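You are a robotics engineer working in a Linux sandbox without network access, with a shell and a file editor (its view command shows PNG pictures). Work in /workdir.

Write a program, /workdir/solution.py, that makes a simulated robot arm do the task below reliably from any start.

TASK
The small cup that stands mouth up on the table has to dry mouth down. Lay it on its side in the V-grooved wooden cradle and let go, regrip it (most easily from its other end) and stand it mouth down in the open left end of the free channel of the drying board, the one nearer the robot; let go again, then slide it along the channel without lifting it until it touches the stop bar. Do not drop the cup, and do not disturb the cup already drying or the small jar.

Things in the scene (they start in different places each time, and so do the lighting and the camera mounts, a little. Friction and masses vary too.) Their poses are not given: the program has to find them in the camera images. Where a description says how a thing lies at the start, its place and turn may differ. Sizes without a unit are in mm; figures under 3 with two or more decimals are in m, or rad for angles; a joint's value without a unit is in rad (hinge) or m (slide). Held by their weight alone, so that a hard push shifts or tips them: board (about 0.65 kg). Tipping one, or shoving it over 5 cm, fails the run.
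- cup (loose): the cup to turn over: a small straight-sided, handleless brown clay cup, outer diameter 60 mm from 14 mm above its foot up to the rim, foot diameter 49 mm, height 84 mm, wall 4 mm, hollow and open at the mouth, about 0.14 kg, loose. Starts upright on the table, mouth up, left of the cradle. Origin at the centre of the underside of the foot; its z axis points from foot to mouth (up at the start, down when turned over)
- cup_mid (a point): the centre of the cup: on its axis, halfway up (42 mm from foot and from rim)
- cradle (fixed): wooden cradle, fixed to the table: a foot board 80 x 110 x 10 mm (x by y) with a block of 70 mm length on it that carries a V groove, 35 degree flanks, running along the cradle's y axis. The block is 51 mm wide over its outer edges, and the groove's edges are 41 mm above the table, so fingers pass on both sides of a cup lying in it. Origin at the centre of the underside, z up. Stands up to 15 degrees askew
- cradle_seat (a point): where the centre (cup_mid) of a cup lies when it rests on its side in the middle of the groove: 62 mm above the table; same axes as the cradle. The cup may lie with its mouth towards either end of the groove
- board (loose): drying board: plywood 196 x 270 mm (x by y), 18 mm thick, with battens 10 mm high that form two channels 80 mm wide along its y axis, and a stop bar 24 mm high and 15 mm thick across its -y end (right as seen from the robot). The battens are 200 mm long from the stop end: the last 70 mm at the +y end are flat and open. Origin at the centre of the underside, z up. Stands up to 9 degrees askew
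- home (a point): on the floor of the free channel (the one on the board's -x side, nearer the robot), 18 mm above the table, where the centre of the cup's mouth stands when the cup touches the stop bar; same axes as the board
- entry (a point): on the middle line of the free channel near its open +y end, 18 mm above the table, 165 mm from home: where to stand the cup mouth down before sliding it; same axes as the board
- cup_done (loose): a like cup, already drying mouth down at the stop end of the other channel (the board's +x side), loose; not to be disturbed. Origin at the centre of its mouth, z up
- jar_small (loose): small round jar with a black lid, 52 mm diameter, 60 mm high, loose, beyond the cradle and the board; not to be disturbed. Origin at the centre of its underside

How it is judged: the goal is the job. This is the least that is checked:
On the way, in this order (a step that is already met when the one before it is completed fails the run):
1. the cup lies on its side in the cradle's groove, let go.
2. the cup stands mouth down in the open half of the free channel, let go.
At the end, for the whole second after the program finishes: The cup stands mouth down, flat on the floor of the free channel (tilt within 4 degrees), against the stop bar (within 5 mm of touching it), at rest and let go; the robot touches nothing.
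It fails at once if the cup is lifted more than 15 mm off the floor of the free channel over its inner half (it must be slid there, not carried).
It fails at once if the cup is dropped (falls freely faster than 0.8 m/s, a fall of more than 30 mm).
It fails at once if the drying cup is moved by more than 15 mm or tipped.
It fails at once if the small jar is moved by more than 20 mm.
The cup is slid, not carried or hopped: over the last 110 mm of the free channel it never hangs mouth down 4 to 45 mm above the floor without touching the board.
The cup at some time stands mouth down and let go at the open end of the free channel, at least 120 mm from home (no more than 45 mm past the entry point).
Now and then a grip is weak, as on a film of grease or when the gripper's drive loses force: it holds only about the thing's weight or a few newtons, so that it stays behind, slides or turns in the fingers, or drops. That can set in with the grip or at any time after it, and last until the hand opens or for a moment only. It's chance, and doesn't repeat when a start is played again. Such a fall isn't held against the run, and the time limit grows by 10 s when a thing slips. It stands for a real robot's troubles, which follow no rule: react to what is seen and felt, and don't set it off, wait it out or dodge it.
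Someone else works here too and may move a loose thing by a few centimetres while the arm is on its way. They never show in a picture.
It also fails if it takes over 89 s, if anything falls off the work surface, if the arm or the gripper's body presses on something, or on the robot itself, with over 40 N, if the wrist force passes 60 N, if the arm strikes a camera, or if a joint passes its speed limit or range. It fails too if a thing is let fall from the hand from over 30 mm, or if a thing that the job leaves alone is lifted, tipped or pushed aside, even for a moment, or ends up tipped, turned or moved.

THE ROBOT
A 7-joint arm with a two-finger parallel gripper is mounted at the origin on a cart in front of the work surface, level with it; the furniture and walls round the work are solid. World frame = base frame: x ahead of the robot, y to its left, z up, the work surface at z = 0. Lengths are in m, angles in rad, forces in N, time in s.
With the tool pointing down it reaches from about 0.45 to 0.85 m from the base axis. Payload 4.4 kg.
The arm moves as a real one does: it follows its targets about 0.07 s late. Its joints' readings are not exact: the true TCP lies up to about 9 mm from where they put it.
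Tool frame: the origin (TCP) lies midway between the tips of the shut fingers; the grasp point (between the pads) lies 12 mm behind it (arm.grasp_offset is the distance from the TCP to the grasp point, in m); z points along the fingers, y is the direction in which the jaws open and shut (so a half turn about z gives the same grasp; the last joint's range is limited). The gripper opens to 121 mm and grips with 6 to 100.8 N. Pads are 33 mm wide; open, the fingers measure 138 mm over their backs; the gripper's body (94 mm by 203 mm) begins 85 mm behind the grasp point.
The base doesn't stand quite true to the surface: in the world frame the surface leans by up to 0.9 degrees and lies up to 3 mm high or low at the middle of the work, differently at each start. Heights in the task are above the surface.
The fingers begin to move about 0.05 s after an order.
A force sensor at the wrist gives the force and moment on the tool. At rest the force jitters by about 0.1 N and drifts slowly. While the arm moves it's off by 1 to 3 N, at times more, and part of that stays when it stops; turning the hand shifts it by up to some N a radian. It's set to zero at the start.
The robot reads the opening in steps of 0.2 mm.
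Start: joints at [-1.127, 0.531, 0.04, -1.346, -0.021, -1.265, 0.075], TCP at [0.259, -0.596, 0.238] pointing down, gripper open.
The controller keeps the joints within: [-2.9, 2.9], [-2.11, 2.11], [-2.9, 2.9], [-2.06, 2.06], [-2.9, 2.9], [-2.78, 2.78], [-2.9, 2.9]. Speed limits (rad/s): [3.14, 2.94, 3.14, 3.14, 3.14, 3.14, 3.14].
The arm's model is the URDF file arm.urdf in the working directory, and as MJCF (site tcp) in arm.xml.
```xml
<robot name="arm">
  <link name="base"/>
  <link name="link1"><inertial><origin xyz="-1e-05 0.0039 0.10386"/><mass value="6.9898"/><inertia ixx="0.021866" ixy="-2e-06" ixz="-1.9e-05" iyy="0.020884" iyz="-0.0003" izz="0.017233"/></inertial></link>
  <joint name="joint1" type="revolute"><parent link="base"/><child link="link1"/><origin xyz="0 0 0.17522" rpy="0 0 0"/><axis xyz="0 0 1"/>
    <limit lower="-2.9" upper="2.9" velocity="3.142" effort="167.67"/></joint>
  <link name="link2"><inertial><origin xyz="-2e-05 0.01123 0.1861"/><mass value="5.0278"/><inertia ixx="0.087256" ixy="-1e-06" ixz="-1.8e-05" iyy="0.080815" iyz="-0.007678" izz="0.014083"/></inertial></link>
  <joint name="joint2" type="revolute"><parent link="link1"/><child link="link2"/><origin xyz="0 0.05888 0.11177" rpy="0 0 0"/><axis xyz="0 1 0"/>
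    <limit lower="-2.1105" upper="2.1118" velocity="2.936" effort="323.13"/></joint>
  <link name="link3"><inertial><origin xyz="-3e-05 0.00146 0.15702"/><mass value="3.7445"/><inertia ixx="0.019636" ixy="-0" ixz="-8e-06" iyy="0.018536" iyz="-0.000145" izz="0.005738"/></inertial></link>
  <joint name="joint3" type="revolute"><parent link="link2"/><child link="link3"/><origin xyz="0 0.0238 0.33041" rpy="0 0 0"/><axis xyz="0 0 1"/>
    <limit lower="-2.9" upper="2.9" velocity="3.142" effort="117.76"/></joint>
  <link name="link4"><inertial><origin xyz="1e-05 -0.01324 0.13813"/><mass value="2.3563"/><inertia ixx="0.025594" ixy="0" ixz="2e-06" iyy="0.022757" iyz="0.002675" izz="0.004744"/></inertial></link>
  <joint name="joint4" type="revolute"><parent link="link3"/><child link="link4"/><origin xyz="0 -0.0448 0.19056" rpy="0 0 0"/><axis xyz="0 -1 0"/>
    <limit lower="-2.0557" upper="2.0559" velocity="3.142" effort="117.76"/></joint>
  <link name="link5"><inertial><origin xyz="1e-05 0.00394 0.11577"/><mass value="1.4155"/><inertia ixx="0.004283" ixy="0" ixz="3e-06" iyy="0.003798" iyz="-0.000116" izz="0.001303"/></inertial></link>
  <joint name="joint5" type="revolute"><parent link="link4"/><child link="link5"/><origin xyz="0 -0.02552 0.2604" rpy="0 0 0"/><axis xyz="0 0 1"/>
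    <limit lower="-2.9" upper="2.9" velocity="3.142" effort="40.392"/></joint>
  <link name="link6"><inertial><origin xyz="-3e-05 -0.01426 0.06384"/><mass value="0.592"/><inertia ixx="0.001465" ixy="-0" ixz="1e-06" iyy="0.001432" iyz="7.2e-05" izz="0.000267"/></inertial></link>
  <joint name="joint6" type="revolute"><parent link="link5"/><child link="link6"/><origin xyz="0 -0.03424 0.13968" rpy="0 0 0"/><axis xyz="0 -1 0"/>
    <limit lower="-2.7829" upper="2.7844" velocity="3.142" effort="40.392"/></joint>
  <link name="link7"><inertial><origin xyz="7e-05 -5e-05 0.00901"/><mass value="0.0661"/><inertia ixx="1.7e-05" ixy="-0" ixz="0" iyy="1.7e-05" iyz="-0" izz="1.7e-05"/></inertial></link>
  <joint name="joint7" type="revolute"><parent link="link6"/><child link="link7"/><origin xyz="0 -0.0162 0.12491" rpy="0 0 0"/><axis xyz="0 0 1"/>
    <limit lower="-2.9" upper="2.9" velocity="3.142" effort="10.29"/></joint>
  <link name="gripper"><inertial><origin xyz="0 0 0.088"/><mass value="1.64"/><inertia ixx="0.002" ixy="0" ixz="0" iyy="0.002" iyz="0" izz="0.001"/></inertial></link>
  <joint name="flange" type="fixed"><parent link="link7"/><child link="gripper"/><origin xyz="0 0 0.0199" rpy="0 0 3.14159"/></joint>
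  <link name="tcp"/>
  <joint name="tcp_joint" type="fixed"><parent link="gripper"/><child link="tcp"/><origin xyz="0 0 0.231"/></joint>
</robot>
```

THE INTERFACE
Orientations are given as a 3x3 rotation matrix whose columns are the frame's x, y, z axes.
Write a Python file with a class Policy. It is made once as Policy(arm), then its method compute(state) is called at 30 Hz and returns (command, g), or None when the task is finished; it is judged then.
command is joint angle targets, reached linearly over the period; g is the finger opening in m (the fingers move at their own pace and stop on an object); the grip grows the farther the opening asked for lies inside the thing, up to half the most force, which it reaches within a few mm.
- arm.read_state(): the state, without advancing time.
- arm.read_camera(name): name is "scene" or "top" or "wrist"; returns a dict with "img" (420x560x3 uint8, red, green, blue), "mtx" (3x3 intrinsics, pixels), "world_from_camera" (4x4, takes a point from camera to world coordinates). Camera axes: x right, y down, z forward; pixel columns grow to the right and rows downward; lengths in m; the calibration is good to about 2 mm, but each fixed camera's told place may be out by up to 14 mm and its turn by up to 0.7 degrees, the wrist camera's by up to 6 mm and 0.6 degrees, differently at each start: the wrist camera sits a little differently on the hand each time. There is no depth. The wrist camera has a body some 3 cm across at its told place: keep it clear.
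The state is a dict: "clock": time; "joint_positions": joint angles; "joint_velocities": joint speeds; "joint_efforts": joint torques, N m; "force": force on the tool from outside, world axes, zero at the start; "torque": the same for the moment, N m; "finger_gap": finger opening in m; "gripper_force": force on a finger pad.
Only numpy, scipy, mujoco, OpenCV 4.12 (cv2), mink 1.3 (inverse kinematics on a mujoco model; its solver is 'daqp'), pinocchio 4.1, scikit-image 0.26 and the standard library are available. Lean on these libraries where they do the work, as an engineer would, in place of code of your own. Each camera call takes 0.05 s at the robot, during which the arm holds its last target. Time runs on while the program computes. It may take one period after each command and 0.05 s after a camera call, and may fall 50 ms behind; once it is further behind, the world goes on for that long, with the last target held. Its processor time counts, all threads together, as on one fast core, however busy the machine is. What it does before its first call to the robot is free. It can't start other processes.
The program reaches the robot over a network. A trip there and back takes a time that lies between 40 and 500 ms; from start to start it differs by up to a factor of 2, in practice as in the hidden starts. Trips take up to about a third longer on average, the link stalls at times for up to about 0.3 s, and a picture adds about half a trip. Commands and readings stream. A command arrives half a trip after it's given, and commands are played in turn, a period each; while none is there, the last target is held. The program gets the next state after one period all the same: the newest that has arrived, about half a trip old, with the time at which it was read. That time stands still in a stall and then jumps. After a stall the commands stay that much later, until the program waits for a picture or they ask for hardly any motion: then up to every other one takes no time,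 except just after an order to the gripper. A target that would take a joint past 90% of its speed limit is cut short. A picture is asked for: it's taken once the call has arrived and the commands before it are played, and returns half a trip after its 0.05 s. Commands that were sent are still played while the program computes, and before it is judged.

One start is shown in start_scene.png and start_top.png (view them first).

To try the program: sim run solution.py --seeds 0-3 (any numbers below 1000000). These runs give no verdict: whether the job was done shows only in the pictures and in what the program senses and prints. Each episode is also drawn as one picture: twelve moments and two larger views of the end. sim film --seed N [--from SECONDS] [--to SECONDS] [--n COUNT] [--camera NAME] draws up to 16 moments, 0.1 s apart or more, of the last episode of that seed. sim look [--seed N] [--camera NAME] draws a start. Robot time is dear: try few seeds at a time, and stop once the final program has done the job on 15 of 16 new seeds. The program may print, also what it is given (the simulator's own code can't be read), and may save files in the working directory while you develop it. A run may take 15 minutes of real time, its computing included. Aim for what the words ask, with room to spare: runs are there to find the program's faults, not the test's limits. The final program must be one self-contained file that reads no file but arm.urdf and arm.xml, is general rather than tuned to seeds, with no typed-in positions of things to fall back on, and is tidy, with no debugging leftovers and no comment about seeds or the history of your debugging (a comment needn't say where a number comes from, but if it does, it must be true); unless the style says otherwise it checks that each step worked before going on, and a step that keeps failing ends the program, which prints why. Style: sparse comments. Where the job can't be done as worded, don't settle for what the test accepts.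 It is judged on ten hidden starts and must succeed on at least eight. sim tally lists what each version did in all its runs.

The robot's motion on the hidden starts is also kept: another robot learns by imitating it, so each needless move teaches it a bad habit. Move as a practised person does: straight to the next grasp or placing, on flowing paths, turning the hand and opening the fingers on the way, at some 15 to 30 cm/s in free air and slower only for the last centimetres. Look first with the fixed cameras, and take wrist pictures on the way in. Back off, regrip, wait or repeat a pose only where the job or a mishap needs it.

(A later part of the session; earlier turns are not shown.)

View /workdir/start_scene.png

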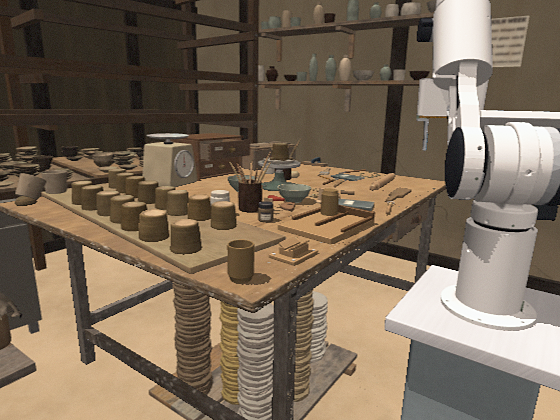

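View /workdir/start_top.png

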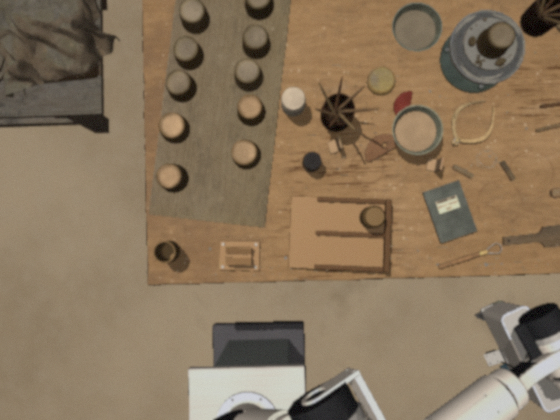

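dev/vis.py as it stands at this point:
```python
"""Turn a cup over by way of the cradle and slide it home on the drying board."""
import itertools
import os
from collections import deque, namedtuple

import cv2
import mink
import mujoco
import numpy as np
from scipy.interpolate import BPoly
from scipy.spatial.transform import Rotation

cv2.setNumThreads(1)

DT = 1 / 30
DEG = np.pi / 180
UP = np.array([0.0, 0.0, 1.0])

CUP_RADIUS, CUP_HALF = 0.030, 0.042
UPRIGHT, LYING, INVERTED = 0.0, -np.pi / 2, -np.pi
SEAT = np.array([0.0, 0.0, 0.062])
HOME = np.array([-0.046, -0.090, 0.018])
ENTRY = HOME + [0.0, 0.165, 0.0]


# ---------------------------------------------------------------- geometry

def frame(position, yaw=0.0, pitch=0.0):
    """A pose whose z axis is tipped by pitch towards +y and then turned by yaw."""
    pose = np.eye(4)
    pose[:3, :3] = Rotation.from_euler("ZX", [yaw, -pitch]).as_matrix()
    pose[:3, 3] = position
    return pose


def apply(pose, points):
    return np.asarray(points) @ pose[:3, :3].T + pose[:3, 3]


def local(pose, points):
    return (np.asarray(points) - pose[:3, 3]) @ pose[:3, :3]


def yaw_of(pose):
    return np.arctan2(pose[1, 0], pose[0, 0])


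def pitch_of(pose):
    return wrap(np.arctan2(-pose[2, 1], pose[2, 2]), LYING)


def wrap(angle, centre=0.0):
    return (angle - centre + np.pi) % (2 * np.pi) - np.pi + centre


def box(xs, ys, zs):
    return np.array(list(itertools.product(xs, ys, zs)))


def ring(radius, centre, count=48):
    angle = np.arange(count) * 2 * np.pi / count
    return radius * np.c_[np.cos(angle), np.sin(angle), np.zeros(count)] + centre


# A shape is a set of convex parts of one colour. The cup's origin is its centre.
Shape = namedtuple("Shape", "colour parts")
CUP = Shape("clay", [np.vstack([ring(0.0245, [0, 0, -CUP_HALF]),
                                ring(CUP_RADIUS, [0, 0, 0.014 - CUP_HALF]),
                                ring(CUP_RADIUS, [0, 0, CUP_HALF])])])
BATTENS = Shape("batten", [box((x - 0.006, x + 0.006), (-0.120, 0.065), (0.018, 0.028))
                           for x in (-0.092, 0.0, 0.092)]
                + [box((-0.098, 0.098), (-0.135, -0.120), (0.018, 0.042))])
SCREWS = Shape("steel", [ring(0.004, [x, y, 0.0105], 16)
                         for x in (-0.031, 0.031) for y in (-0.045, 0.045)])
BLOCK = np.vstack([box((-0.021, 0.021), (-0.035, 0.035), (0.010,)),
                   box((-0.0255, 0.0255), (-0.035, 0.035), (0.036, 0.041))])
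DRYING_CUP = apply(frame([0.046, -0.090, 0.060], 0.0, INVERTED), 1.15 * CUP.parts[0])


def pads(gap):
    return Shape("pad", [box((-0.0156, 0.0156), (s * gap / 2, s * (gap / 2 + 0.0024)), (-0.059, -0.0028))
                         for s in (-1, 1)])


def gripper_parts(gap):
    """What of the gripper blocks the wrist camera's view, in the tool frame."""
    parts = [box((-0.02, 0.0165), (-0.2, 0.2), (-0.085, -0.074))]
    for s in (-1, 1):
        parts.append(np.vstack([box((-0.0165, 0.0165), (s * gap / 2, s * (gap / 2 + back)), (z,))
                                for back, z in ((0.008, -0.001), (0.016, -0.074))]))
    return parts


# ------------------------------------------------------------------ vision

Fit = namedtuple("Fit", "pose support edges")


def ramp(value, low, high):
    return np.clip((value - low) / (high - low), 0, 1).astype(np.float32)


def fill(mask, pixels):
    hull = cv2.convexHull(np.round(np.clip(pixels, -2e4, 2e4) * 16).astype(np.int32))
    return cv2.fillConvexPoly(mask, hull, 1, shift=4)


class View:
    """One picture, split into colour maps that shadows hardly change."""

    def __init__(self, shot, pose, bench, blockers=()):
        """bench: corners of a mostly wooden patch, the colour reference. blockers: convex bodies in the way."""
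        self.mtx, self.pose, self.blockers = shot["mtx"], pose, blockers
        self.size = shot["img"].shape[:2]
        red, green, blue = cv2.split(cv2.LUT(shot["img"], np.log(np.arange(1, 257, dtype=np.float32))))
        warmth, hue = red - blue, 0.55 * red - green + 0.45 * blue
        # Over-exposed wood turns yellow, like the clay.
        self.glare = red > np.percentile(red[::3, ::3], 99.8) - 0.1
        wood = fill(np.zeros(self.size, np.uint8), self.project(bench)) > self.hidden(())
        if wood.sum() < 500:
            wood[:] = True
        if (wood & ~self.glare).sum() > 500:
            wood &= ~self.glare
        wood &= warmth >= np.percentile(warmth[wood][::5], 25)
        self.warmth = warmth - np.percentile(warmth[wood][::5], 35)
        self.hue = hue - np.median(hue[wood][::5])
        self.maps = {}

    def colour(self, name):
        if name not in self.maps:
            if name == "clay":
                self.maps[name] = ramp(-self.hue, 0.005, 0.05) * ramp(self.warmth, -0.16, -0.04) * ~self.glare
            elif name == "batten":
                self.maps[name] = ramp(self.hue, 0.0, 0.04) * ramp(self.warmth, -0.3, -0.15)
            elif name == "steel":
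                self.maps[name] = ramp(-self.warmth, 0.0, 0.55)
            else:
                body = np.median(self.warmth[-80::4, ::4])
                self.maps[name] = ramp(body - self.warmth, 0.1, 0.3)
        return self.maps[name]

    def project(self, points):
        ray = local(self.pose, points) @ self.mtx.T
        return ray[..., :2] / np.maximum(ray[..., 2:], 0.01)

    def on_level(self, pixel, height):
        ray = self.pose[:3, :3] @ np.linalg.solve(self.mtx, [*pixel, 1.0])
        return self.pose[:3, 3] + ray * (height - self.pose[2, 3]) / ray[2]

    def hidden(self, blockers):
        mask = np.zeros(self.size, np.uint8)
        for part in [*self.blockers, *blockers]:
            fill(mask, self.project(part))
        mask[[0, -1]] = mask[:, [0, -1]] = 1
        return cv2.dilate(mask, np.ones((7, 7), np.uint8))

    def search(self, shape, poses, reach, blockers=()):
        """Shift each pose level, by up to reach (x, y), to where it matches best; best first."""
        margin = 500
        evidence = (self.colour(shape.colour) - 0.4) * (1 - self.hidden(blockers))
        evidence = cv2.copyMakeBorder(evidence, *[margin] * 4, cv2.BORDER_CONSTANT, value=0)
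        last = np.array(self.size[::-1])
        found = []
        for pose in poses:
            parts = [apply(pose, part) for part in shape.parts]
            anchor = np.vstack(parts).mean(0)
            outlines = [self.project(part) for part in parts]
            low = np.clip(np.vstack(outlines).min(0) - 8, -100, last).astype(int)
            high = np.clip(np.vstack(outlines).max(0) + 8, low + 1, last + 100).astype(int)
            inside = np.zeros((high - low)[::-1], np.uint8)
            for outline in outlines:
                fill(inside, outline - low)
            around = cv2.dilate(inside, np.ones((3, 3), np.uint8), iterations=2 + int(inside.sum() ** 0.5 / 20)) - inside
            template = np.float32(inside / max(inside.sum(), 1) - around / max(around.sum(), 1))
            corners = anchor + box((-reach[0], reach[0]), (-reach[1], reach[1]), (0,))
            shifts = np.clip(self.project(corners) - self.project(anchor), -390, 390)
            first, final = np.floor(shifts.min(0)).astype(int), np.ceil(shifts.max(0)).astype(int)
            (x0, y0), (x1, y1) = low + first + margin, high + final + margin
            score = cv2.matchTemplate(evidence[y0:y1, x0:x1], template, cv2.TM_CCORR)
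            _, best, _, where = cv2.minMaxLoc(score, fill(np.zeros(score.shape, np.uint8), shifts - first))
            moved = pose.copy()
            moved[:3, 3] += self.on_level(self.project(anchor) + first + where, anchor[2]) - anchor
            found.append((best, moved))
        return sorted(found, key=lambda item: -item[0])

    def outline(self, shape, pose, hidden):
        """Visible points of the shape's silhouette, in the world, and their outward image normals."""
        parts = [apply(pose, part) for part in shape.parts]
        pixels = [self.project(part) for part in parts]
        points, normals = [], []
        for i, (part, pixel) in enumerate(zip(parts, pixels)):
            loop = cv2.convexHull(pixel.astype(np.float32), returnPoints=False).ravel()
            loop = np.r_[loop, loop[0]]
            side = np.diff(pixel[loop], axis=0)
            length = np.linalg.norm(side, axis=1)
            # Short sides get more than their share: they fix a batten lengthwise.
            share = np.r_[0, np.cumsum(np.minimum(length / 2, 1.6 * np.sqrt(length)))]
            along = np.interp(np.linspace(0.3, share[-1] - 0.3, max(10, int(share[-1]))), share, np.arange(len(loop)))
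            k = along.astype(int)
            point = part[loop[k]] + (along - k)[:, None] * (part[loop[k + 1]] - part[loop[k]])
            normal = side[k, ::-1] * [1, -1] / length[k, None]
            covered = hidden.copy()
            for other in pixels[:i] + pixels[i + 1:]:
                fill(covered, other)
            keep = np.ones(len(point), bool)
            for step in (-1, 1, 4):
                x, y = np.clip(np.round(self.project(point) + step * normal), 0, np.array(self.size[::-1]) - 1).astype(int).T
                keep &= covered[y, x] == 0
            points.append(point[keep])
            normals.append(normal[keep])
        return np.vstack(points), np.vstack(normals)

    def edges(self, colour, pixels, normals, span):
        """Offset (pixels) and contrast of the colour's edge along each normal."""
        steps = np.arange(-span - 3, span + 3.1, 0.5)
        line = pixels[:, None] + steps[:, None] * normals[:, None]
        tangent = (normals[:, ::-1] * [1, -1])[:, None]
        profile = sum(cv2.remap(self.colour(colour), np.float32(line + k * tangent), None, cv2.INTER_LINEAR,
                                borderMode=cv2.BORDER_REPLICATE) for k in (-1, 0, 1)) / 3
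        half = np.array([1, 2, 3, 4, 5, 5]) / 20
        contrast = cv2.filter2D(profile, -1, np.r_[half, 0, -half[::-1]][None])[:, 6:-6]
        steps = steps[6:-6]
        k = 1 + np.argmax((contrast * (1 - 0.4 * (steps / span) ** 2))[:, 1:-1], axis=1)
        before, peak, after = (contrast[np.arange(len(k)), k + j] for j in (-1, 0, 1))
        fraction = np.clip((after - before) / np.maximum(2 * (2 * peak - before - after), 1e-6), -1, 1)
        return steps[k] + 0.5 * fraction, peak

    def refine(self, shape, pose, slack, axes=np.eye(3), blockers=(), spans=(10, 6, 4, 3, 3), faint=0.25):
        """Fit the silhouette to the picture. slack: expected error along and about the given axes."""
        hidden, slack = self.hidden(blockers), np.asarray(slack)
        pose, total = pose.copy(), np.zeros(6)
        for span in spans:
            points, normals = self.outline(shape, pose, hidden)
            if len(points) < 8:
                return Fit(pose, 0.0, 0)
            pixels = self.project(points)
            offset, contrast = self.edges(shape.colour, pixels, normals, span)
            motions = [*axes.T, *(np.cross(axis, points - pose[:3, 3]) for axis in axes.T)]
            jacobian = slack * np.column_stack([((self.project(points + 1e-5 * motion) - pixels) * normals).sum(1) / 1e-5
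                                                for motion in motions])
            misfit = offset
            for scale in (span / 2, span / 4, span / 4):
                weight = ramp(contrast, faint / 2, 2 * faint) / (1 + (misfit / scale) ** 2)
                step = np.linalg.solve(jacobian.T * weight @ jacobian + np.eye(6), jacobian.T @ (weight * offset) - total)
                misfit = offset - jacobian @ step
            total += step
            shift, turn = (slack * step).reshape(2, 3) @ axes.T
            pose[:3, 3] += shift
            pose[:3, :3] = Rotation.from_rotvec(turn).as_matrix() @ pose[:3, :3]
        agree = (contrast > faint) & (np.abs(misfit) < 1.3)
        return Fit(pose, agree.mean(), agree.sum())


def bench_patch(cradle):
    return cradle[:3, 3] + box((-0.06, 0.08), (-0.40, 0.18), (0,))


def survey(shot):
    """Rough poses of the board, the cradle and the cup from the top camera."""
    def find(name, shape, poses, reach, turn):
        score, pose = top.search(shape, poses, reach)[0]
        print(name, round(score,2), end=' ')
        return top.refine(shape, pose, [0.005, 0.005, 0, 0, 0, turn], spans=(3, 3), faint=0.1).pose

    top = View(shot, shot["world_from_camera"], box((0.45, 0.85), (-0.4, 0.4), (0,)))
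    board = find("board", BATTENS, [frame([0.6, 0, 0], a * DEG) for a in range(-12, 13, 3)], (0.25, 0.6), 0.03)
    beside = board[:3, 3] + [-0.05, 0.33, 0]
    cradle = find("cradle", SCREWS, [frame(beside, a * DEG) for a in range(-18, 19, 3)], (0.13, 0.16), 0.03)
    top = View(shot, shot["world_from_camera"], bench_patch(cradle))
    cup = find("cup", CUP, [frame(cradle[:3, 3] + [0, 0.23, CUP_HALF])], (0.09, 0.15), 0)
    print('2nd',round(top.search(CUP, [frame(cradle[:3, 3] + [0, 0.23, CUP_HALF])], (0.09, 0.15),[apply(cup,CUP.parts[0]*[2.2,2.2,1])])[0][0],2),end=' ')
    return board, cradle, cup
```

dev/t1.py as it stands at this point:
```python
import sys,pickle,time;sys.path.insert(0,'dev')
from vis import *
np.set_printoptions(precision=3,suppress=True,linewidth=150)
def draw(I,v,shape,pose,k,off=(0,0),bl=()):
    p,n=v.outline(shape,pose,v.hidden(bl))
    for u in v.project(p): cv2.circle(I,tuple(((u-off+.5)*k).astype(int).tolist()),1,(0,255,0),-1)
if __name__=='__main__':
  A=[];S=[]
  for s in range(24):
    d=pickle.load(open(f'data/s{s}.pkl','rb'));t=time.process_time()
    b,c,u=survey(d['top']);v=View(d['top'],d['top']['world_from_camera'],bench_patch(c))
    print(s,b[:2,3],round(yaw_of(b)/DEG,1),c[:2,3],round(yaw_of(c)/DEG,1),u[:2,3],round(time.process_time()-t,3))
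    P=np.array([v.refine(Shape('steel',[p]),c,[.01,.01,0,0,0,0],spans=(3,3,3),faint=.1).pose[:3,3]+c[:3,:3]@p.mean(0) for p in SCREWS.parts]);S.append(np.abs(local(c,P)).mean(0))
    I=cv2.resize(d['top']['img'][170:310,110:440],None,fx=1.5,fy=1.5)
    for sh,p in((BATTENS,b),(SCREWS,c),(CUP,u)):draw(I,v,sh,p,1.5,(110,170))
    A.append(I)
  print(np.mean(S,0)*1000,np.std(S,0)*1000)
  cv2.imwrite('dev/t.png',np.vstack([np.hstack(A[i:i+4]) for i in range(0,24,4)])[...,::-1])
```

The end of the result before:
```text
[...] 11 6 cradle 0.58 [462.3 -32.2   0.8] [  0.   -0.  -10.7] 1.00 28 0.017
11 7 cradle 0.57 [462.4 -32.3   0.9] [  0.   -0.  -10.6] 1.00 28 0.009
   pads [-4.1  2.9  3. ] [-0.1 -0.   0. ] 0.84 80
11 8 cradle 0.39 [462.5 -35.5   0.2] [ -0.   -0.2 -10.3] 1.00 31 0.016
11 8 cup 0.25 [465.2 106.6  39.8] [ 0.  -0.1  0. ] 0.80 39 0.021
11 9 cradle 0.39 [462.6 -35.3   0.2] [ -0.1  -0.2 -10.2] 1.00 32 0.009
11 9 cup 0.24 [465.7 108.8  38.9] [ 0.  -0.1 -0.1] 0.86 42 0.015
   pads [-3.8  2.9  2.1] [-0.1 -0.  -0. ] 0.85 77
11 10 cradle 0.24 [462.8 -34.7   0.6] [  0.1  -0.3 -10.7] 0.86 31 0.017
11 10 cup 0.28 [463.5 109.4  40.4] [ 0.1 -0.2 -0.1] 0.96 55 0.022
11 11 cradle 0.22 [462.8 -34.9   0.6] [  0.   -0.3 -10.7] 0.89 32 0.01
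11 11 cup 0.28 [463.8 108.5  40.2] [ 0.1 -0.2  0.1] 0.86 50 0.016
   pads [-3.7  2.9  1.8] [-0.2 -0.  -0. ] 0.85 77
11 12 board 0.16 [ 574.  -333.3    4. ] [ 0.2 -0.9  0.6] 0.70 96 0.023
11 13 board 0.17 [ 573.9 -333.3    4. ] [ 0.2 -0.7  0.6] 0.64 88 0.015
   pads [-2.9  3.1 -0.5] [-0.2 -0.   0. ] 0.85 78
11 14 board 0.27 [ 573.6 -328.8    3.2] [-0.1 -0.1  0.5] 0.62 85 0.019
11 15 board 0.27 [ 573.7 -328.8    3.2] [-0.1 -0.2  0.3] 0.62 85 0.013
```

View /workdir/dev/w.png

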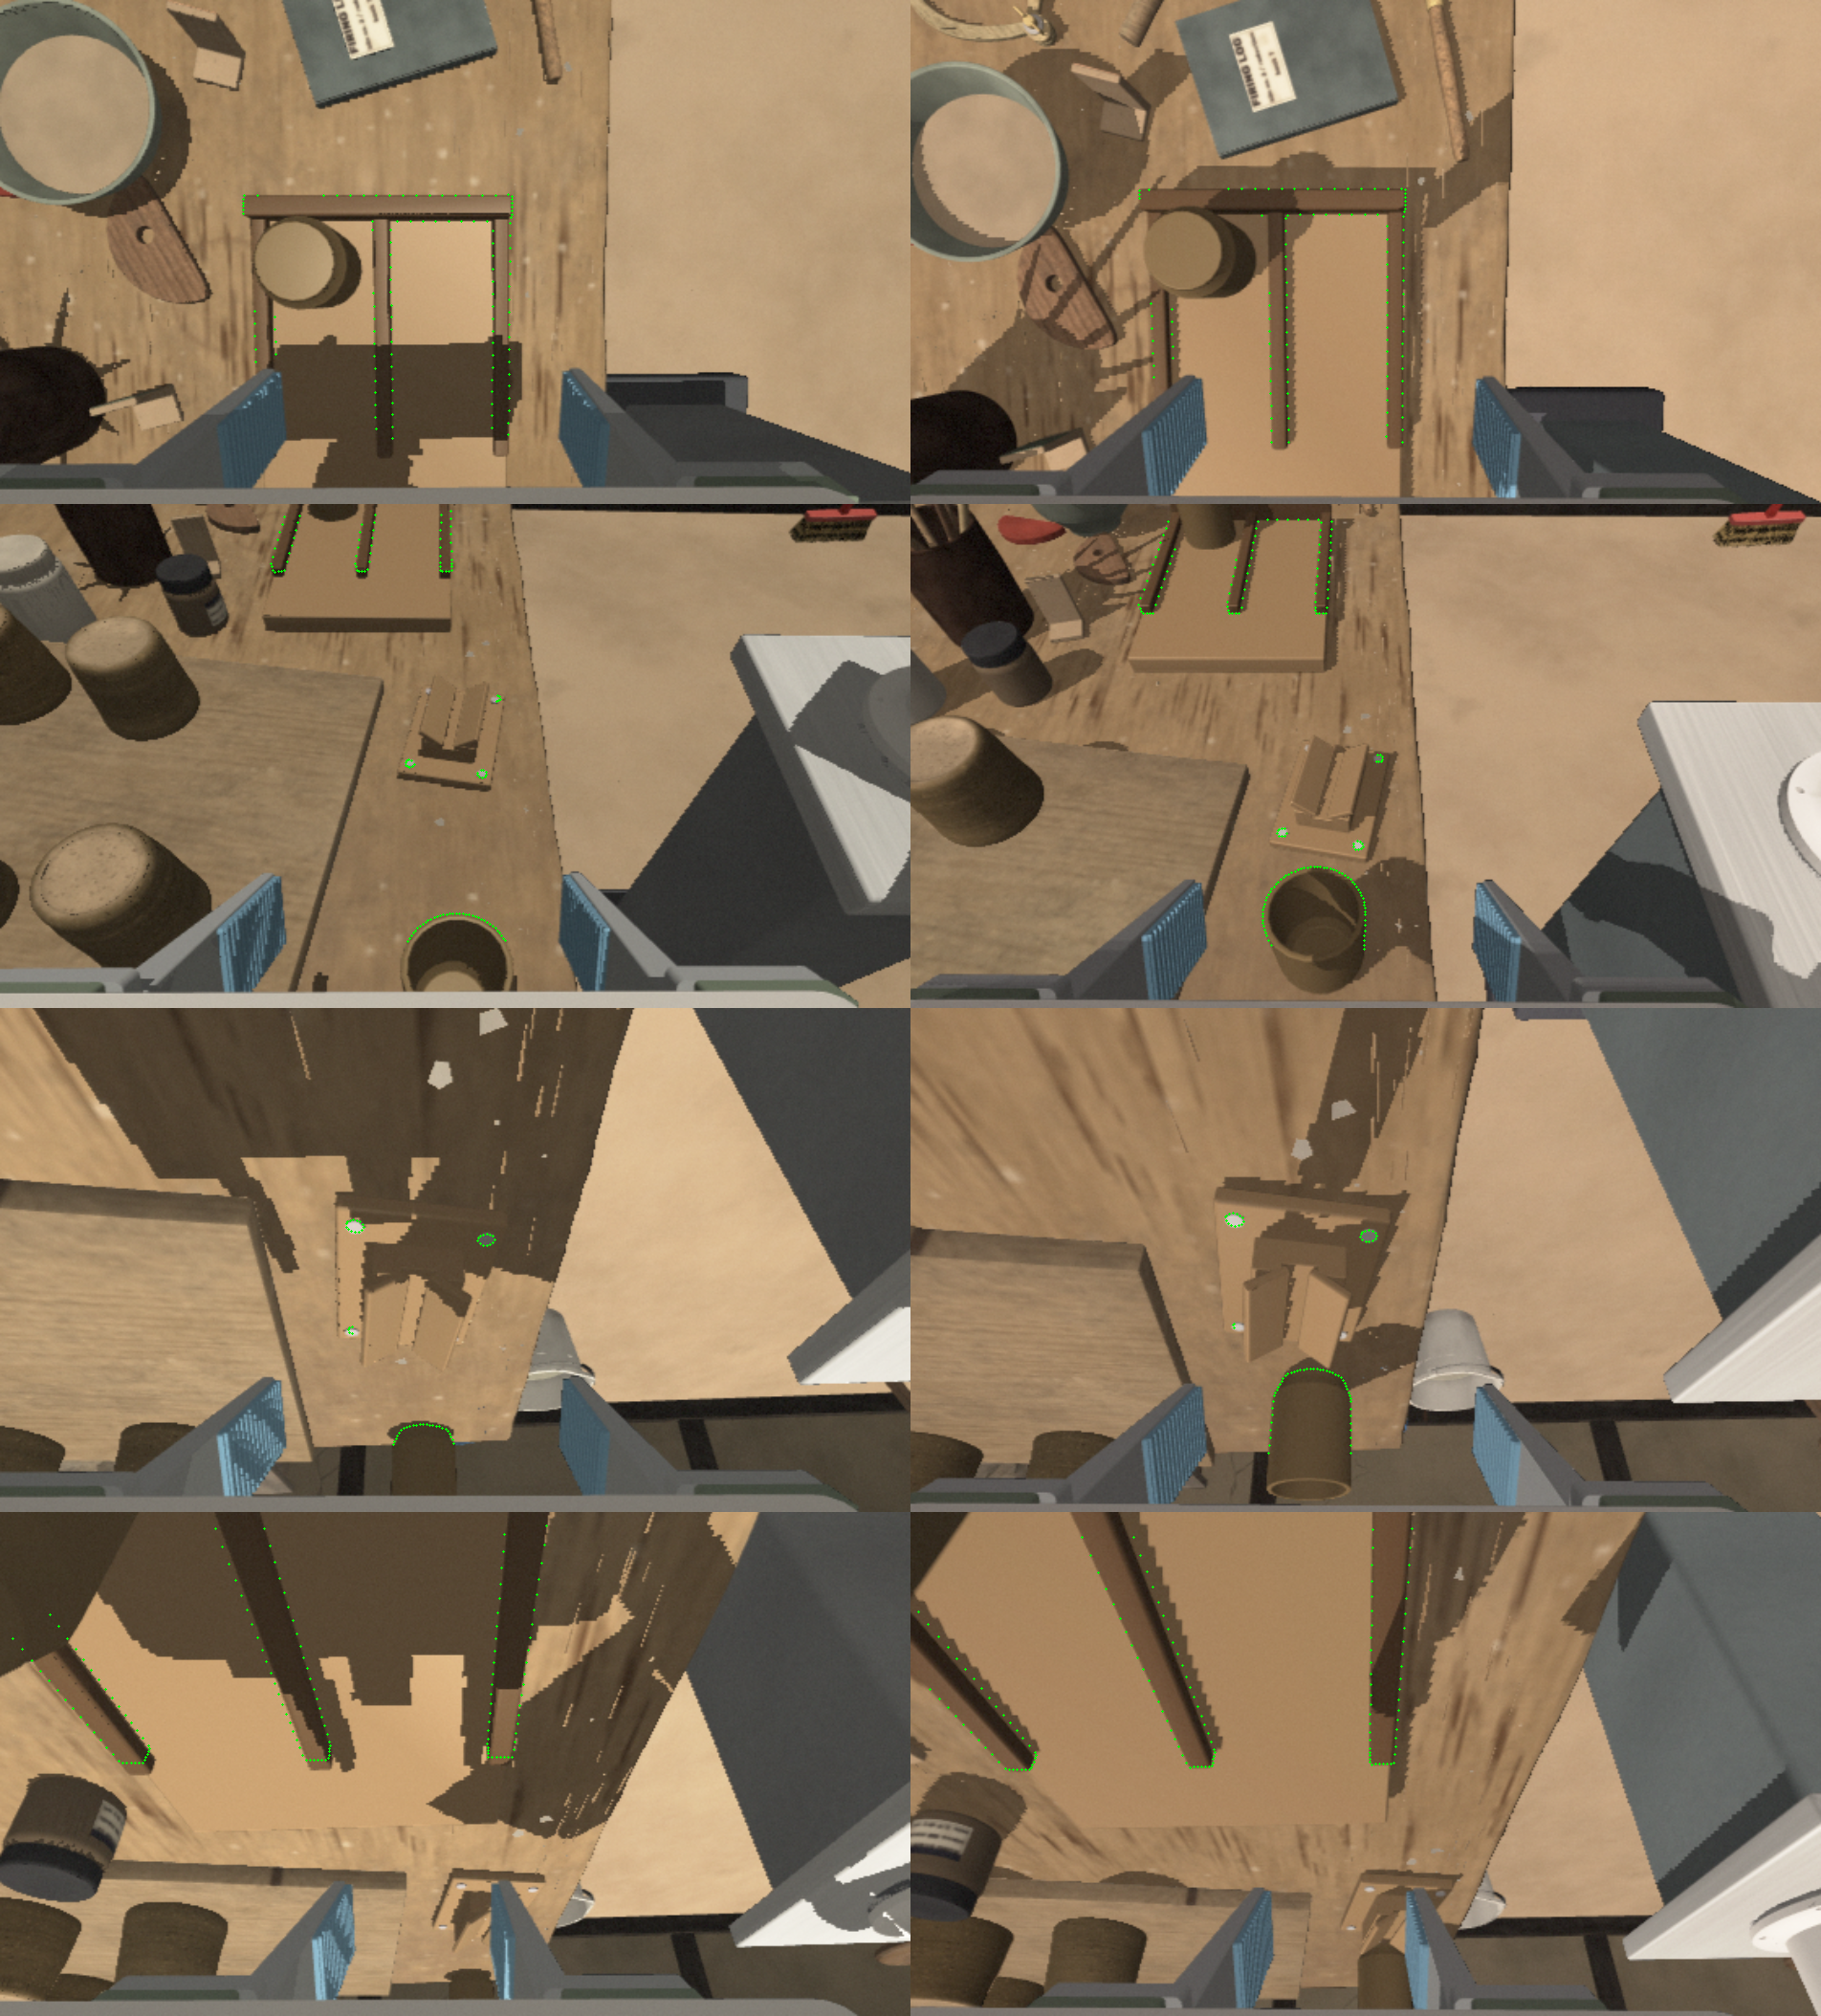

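```bash
cd /workdir; python - <<'E'
s=open('dev/vis.py').read()
s=s.replace("(s * gap / 2, s * (gap / 2 + 0.0024)), (-0.059, -0.0028))","s * (gap / 2 + np.array([0.0003, 0.0028])), (-0.058, -0.0017))")
s=s.replace("(self.colour(shape.colour) - 0.4)","(self.colour(shape.colour) - 0.12)")
s=s.replace("        self.maps = {}\n","        self.maps = {\"light\": green}\n")
a=s.index("        profile = sum(");b=s.index("        before, peak")
s=s[:a]+'''
        def fall(name, half):
            profile = sum(cv2.remap(self.colour(name), np.float32(line + k * tangent), None, cv2.INTER_LINEAR,
                                    borderMode=cv2.BORDER_REPLICATE) for k in (-1, 0, 1)) / 3
            return cv2.filter2D(profile, -1, np.r_[half, 0, -np.flip(half)][None] / sum(half))[:, 6:-6]

        # Colour tells which edge is meant; brightness, being less noisy, tells just where it is.
        contrast = fall(colour, [1, 2, 3, 4, 5, 5]) * (0.6 + 0.4 * np.tanh(np.abs(fall("light", [1, 1])) / 0.15))
        steps = steps[6:-6]
        k = 1 + np.argmax((contrast * (1 - 0.4 * (steps / span) ** 2))[:, 1:-1], axis=1)
'''+s[b:]
open('dev/vis.py','w').write(s)
E
python dev/t1.py | cut -c1-50 | paste - -; python dev/t3.py | tail -n +25 | grep -E "board|pads"
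cat > dev/t4.py <<'E'
exec(open('dev/t3.py').read().split("for s in range(24)")[0])
from scipy.optimize import least_squares
R=[]
for s in range(24):
    sh=pickle.load(open(f'data/s{s}.pkl','rb'))['wrist'];C=inv(cal(sh).pose)@X;I=sh['img'].astype(float)
    w=np.log(I[...,0]+1)-np.log(I[...,2]+1);w-=np.median(w[-50:]);r=[]
    for col in (215,450):
        g=I[:,col-2:col+3,1].mean(1)
        row=np.nonzero((w[:,col-2:col+3].mean(1)>.12)&(g>60))[0].max()+.5
        r.append(C[:3,:3]@inv(sh['mtx'])@[col,row,1])
    rr=int(row)-3;col=360+np.nonzero(w[rr,360:450]<.1)[0].max()+.5
    r.append(C[:3,:3]@inv(sh['mtx'])@[col,rr,1])
    R.append((C[:3,3],r))
for k in (0,1):
    f=least_squares(lambda p:[(o[0]+r[k][0]/r[k][2]*(p[1]-o[2])-p[0])*1e3 for o,r in R],[.02,-.1],loss='cauchy',f_scale=.3);print(f.x*1e3,np.median(abs(f.fun)))
print(np.median([o+r[2]*(.0165-o[0])/r[2][0] for o,r in R],0)*1e3)
E
python dev/t4.py
```

```text
board 0.38 cradle 0.35 cup 0.26 2nd 0.04 0 [ 0.509	board 0.4 cradle 0.32 cup 0.32 2nd 0.03 1 [ 0.515 
board 0.33 cradle 0.32 cup 0.29 2nd 0.03 2 [ 0.532	board 0.37 cradle 0.28 cup 0.18 2nd 0.04 3 [ 0.563
board 0.4 cradle 0.36 cup 0.28 2nd 0.04 4 [ 0.535 	board 0.41 cradle 0.38 cup 0.24 2nd 0.04 5 [ 0.491
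board 0.32 cradle 0.35 cup 0.16 2nd 0.04 6 [ 0.53 	board 0.36 cradle 0.29 cup 0.26 2nd 0.04 7 [ 0.554
board 0.43 cradle 0.42 cup 0.19 2nd 0.04 8 [ 0.496	board 0.4 cradle 0.33 cup 0.27 2nd 0.04 9 [ 0.505 
board 0.4 cradle 0.31 cup 0.2 2nd 0.03 10 [ 0.516 	board 0.35 cradle 0.37 cup 0.31 2nd 0.04 11 [ 0.54
board 0.45 cradle 0.36 cup 0.27 2nd 0.03 12 [ 0.55	board 0.34 cradle 0.31 cup 0.19 2nd 0.04 13 [ 0.55
board 0.41 cradle 0.34 cup 0.3 2nd 0.04 14 [ 0.509	board 0.3 cradle 0.33 cup 0.16 2nd 0.04 15 [ 0.506
board 0.37 cradle 0.28 cup 0.4 2nd 0.04 16 [ 0.487	board 0.35 cradle 0.32 cup 0.27 2nd 0.04 17 [ 0.51
board 0.37 cradle 0.32 cup 0.27 2nd 0.03 18 [ 0.52	board 0.38 cradle 0.3 cup 0.17 2nd 0.03 19 [ 0.537
board 0.23 cradle 0.33 cup 0.27 2nd 0.04 20 [ 0.53	board 0.36 cradle 0.3 cup 0.27 2nd 0.04 21 [ 0.56 
board 0.4 cradle 0.45 cup 0.29 2nd 0.04 22 [ 0.501	board 0.36 cradle 0.35 cup 0.29 2nd 0.04 23 [ 0.52
[31.389 45.37  10.5  ] [0.228 0.22  0.   ]	
board 0.37 cradle 0.28 cup 0.18 2nd 0.04 
   pads [ 0.6  0.7 -1.8] [ 0.1 -0.1 -0. ] 0.82 79
3 0 board 0.33 [ 571.  -285.2    1.7] [-0.  -0.1  0.4] 0.78 88 0.022
3 1 board 0.33 [ 571.1 -285.2    1.3] [-0.  -0.1  0.4] 0.71 79 0.013
   pads [ 0.5  0.6 -1.8] [ 0.1 -0.  -0.2] 0.82 79
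3 2 board 0.11 [ 567.4 -275.5   -5.9] [0.  0.  0.1] 0.70 45 0.017
3 3 board 0.12 [ 567.2 -278.3   -5.3] [ 0.1 -0.   0.2] 0.81 50 0.011
   pads [ 0.5  0.7 -2. ] [ 0.1 -0.  -0.1] 0.82 79
3 4 board 0.31 [ 569.  -282.3   -5.3] [ 1.  -0.7  0.7] 0.79 94 0.019
3 5 board 0.31 [ 568.9 -281.7   -5.1] [ 0.9 -0.7  1.1] 0.69 82 0.011
   pads [ 0.6  0.6 -1.7] [ 0.2 -0.1 -0.1] 0.83 80
   pads [ 0.5  0.6 -1.7] [ 0.1 -0.1 -0.1] 0.83 80
   pads [ 0.3  0.6 -1.3] [ 0.1 -0.1 -0. ] 0.82 76
   pads [ 0.3  0.6 -1.8] [ 0.1 -0.   0. ] 0.81 75
3 12 board 0.12 [ 570.3 -291.1    3.1] [ 0.3 -1.2  0.6] 0.63 89 0.024
3 13 board 0.12 [ 570.4 -290.4    2.9] [ 0.2 -1.3  0.5] 0.63 89 0.018
   pads [ 0.1  0.6 -1.3] [ 0.1 -0.   0. ] 0.82 75
3 14 board 0.2 [ 570.2 -285.4    2.7] [ 0.3 -0.5  0.5] 0.64 89 0.022
3 15 board 0.21 [ 569.8 -285.     2.9] [ 0.1 -0.7  0.6] 0.62 87 0.013
board 0.35 cradle 0.37 cup 0.31 2nd 0.04 
   pads [-4.3  3.   2.7] [-0.2 -0.   0. ] 0.84 80
11 0 board 0.34 [ 574.1 -329.1    3. ] [ 0.1 -0.1  0.5] 0.80 95 0.018
11 1 board 0.34 [ 573.5 -328.9    3.8] [ 0.  -0.1  0.6] 0.84 100 0.011
   pads [-4.5  3.   2.7] [-0.3 -0.   0. ] 0.84 80
11 2 board 0.2 [ 568.3 -324.4   -5.8] [ 0.4 -0.2  0.1] 0.78 66 0.018
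11 3 board 0.21 [ 568.3 -324.5   -5.7] [ 0.4 -0.   0.1] 0.86 70 0.012
   pads [-4.4  3.1  2.7] [-0.3 -0.   0. ] 0.82 78
11 4 board 0.29 [ 570.7 -326.8   -4.2] [ 0.6 -0.5  0.4] 0.76 89 0.019
11 5 board 0.3 [ 570.7 -326.1   -4.3] [ 0.7 -0.5  0.6] 0.77 89 0.011
   pads [-4.2  3.   2.7] [-0.2 -0.   0. ] 0.84 80
   pads [-4.5  2.9  3. ] [-0.1 -0.   0. ] 0.84 80
   pads [-4.5  2.7  2.9] [-0.1 -0.  -0. ] 0.84 76
   pads [-4.5  2.8  2.9] [-0.2 -0.  -0. ] 0.85 77
11 12 board 0.13 [ 574.  -333.5    3.6] [ 0.2 -0.8  0.6] 0.70 95 0.024
11 13 board 0.14 [ 573.9 -333.4    3.7] [ 0.2 -0.7  0.6] 0.66 90 0.016
   pads [-4.1  2.9  1.7] [-0.2 -0.  -0. ] 0.85 77
11 14 board 0.19 [ 573.6 -329.     3.5] [-0.1 -0.2  0.4] 0.68 93 0.021
11 15 board 0.19 [ 573.6 -329.1    3.3] [ 0.  -0.2  0.3] 0.63 86 0.013
Traceback (most recent call last):
  File "/workdir/dev/t4.py", line 9, in <module>
    row=np.nonzero((w[:,col-2:col+3].mean(1)>.12)&(g>60))[0].max()+.5
        ~~~~~~~~~~~~~~~~~~~~~~~~~~~~~~~~~~~~~~~~~~~~~~~~~~~~~~~~^^
ValueError: zero-size array to reduction operation maximum which has no identity
```

```bash
cd /workdir; sed -i 's/&(g>60))\[0\].max()/\&(g>30))[0].max(initial=290)/; s/(215,450)/(335,450)/; s/<.1)\[0\].max()/<.1)[0].max(initial=0)/' dev/t4.py; python dev/t4.py
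```

```text
[  25. -111.] 0.37066609069317735
[-116.6  147.5] 1.2979884589939816
[ 16.5  84.2 -85.8]
```

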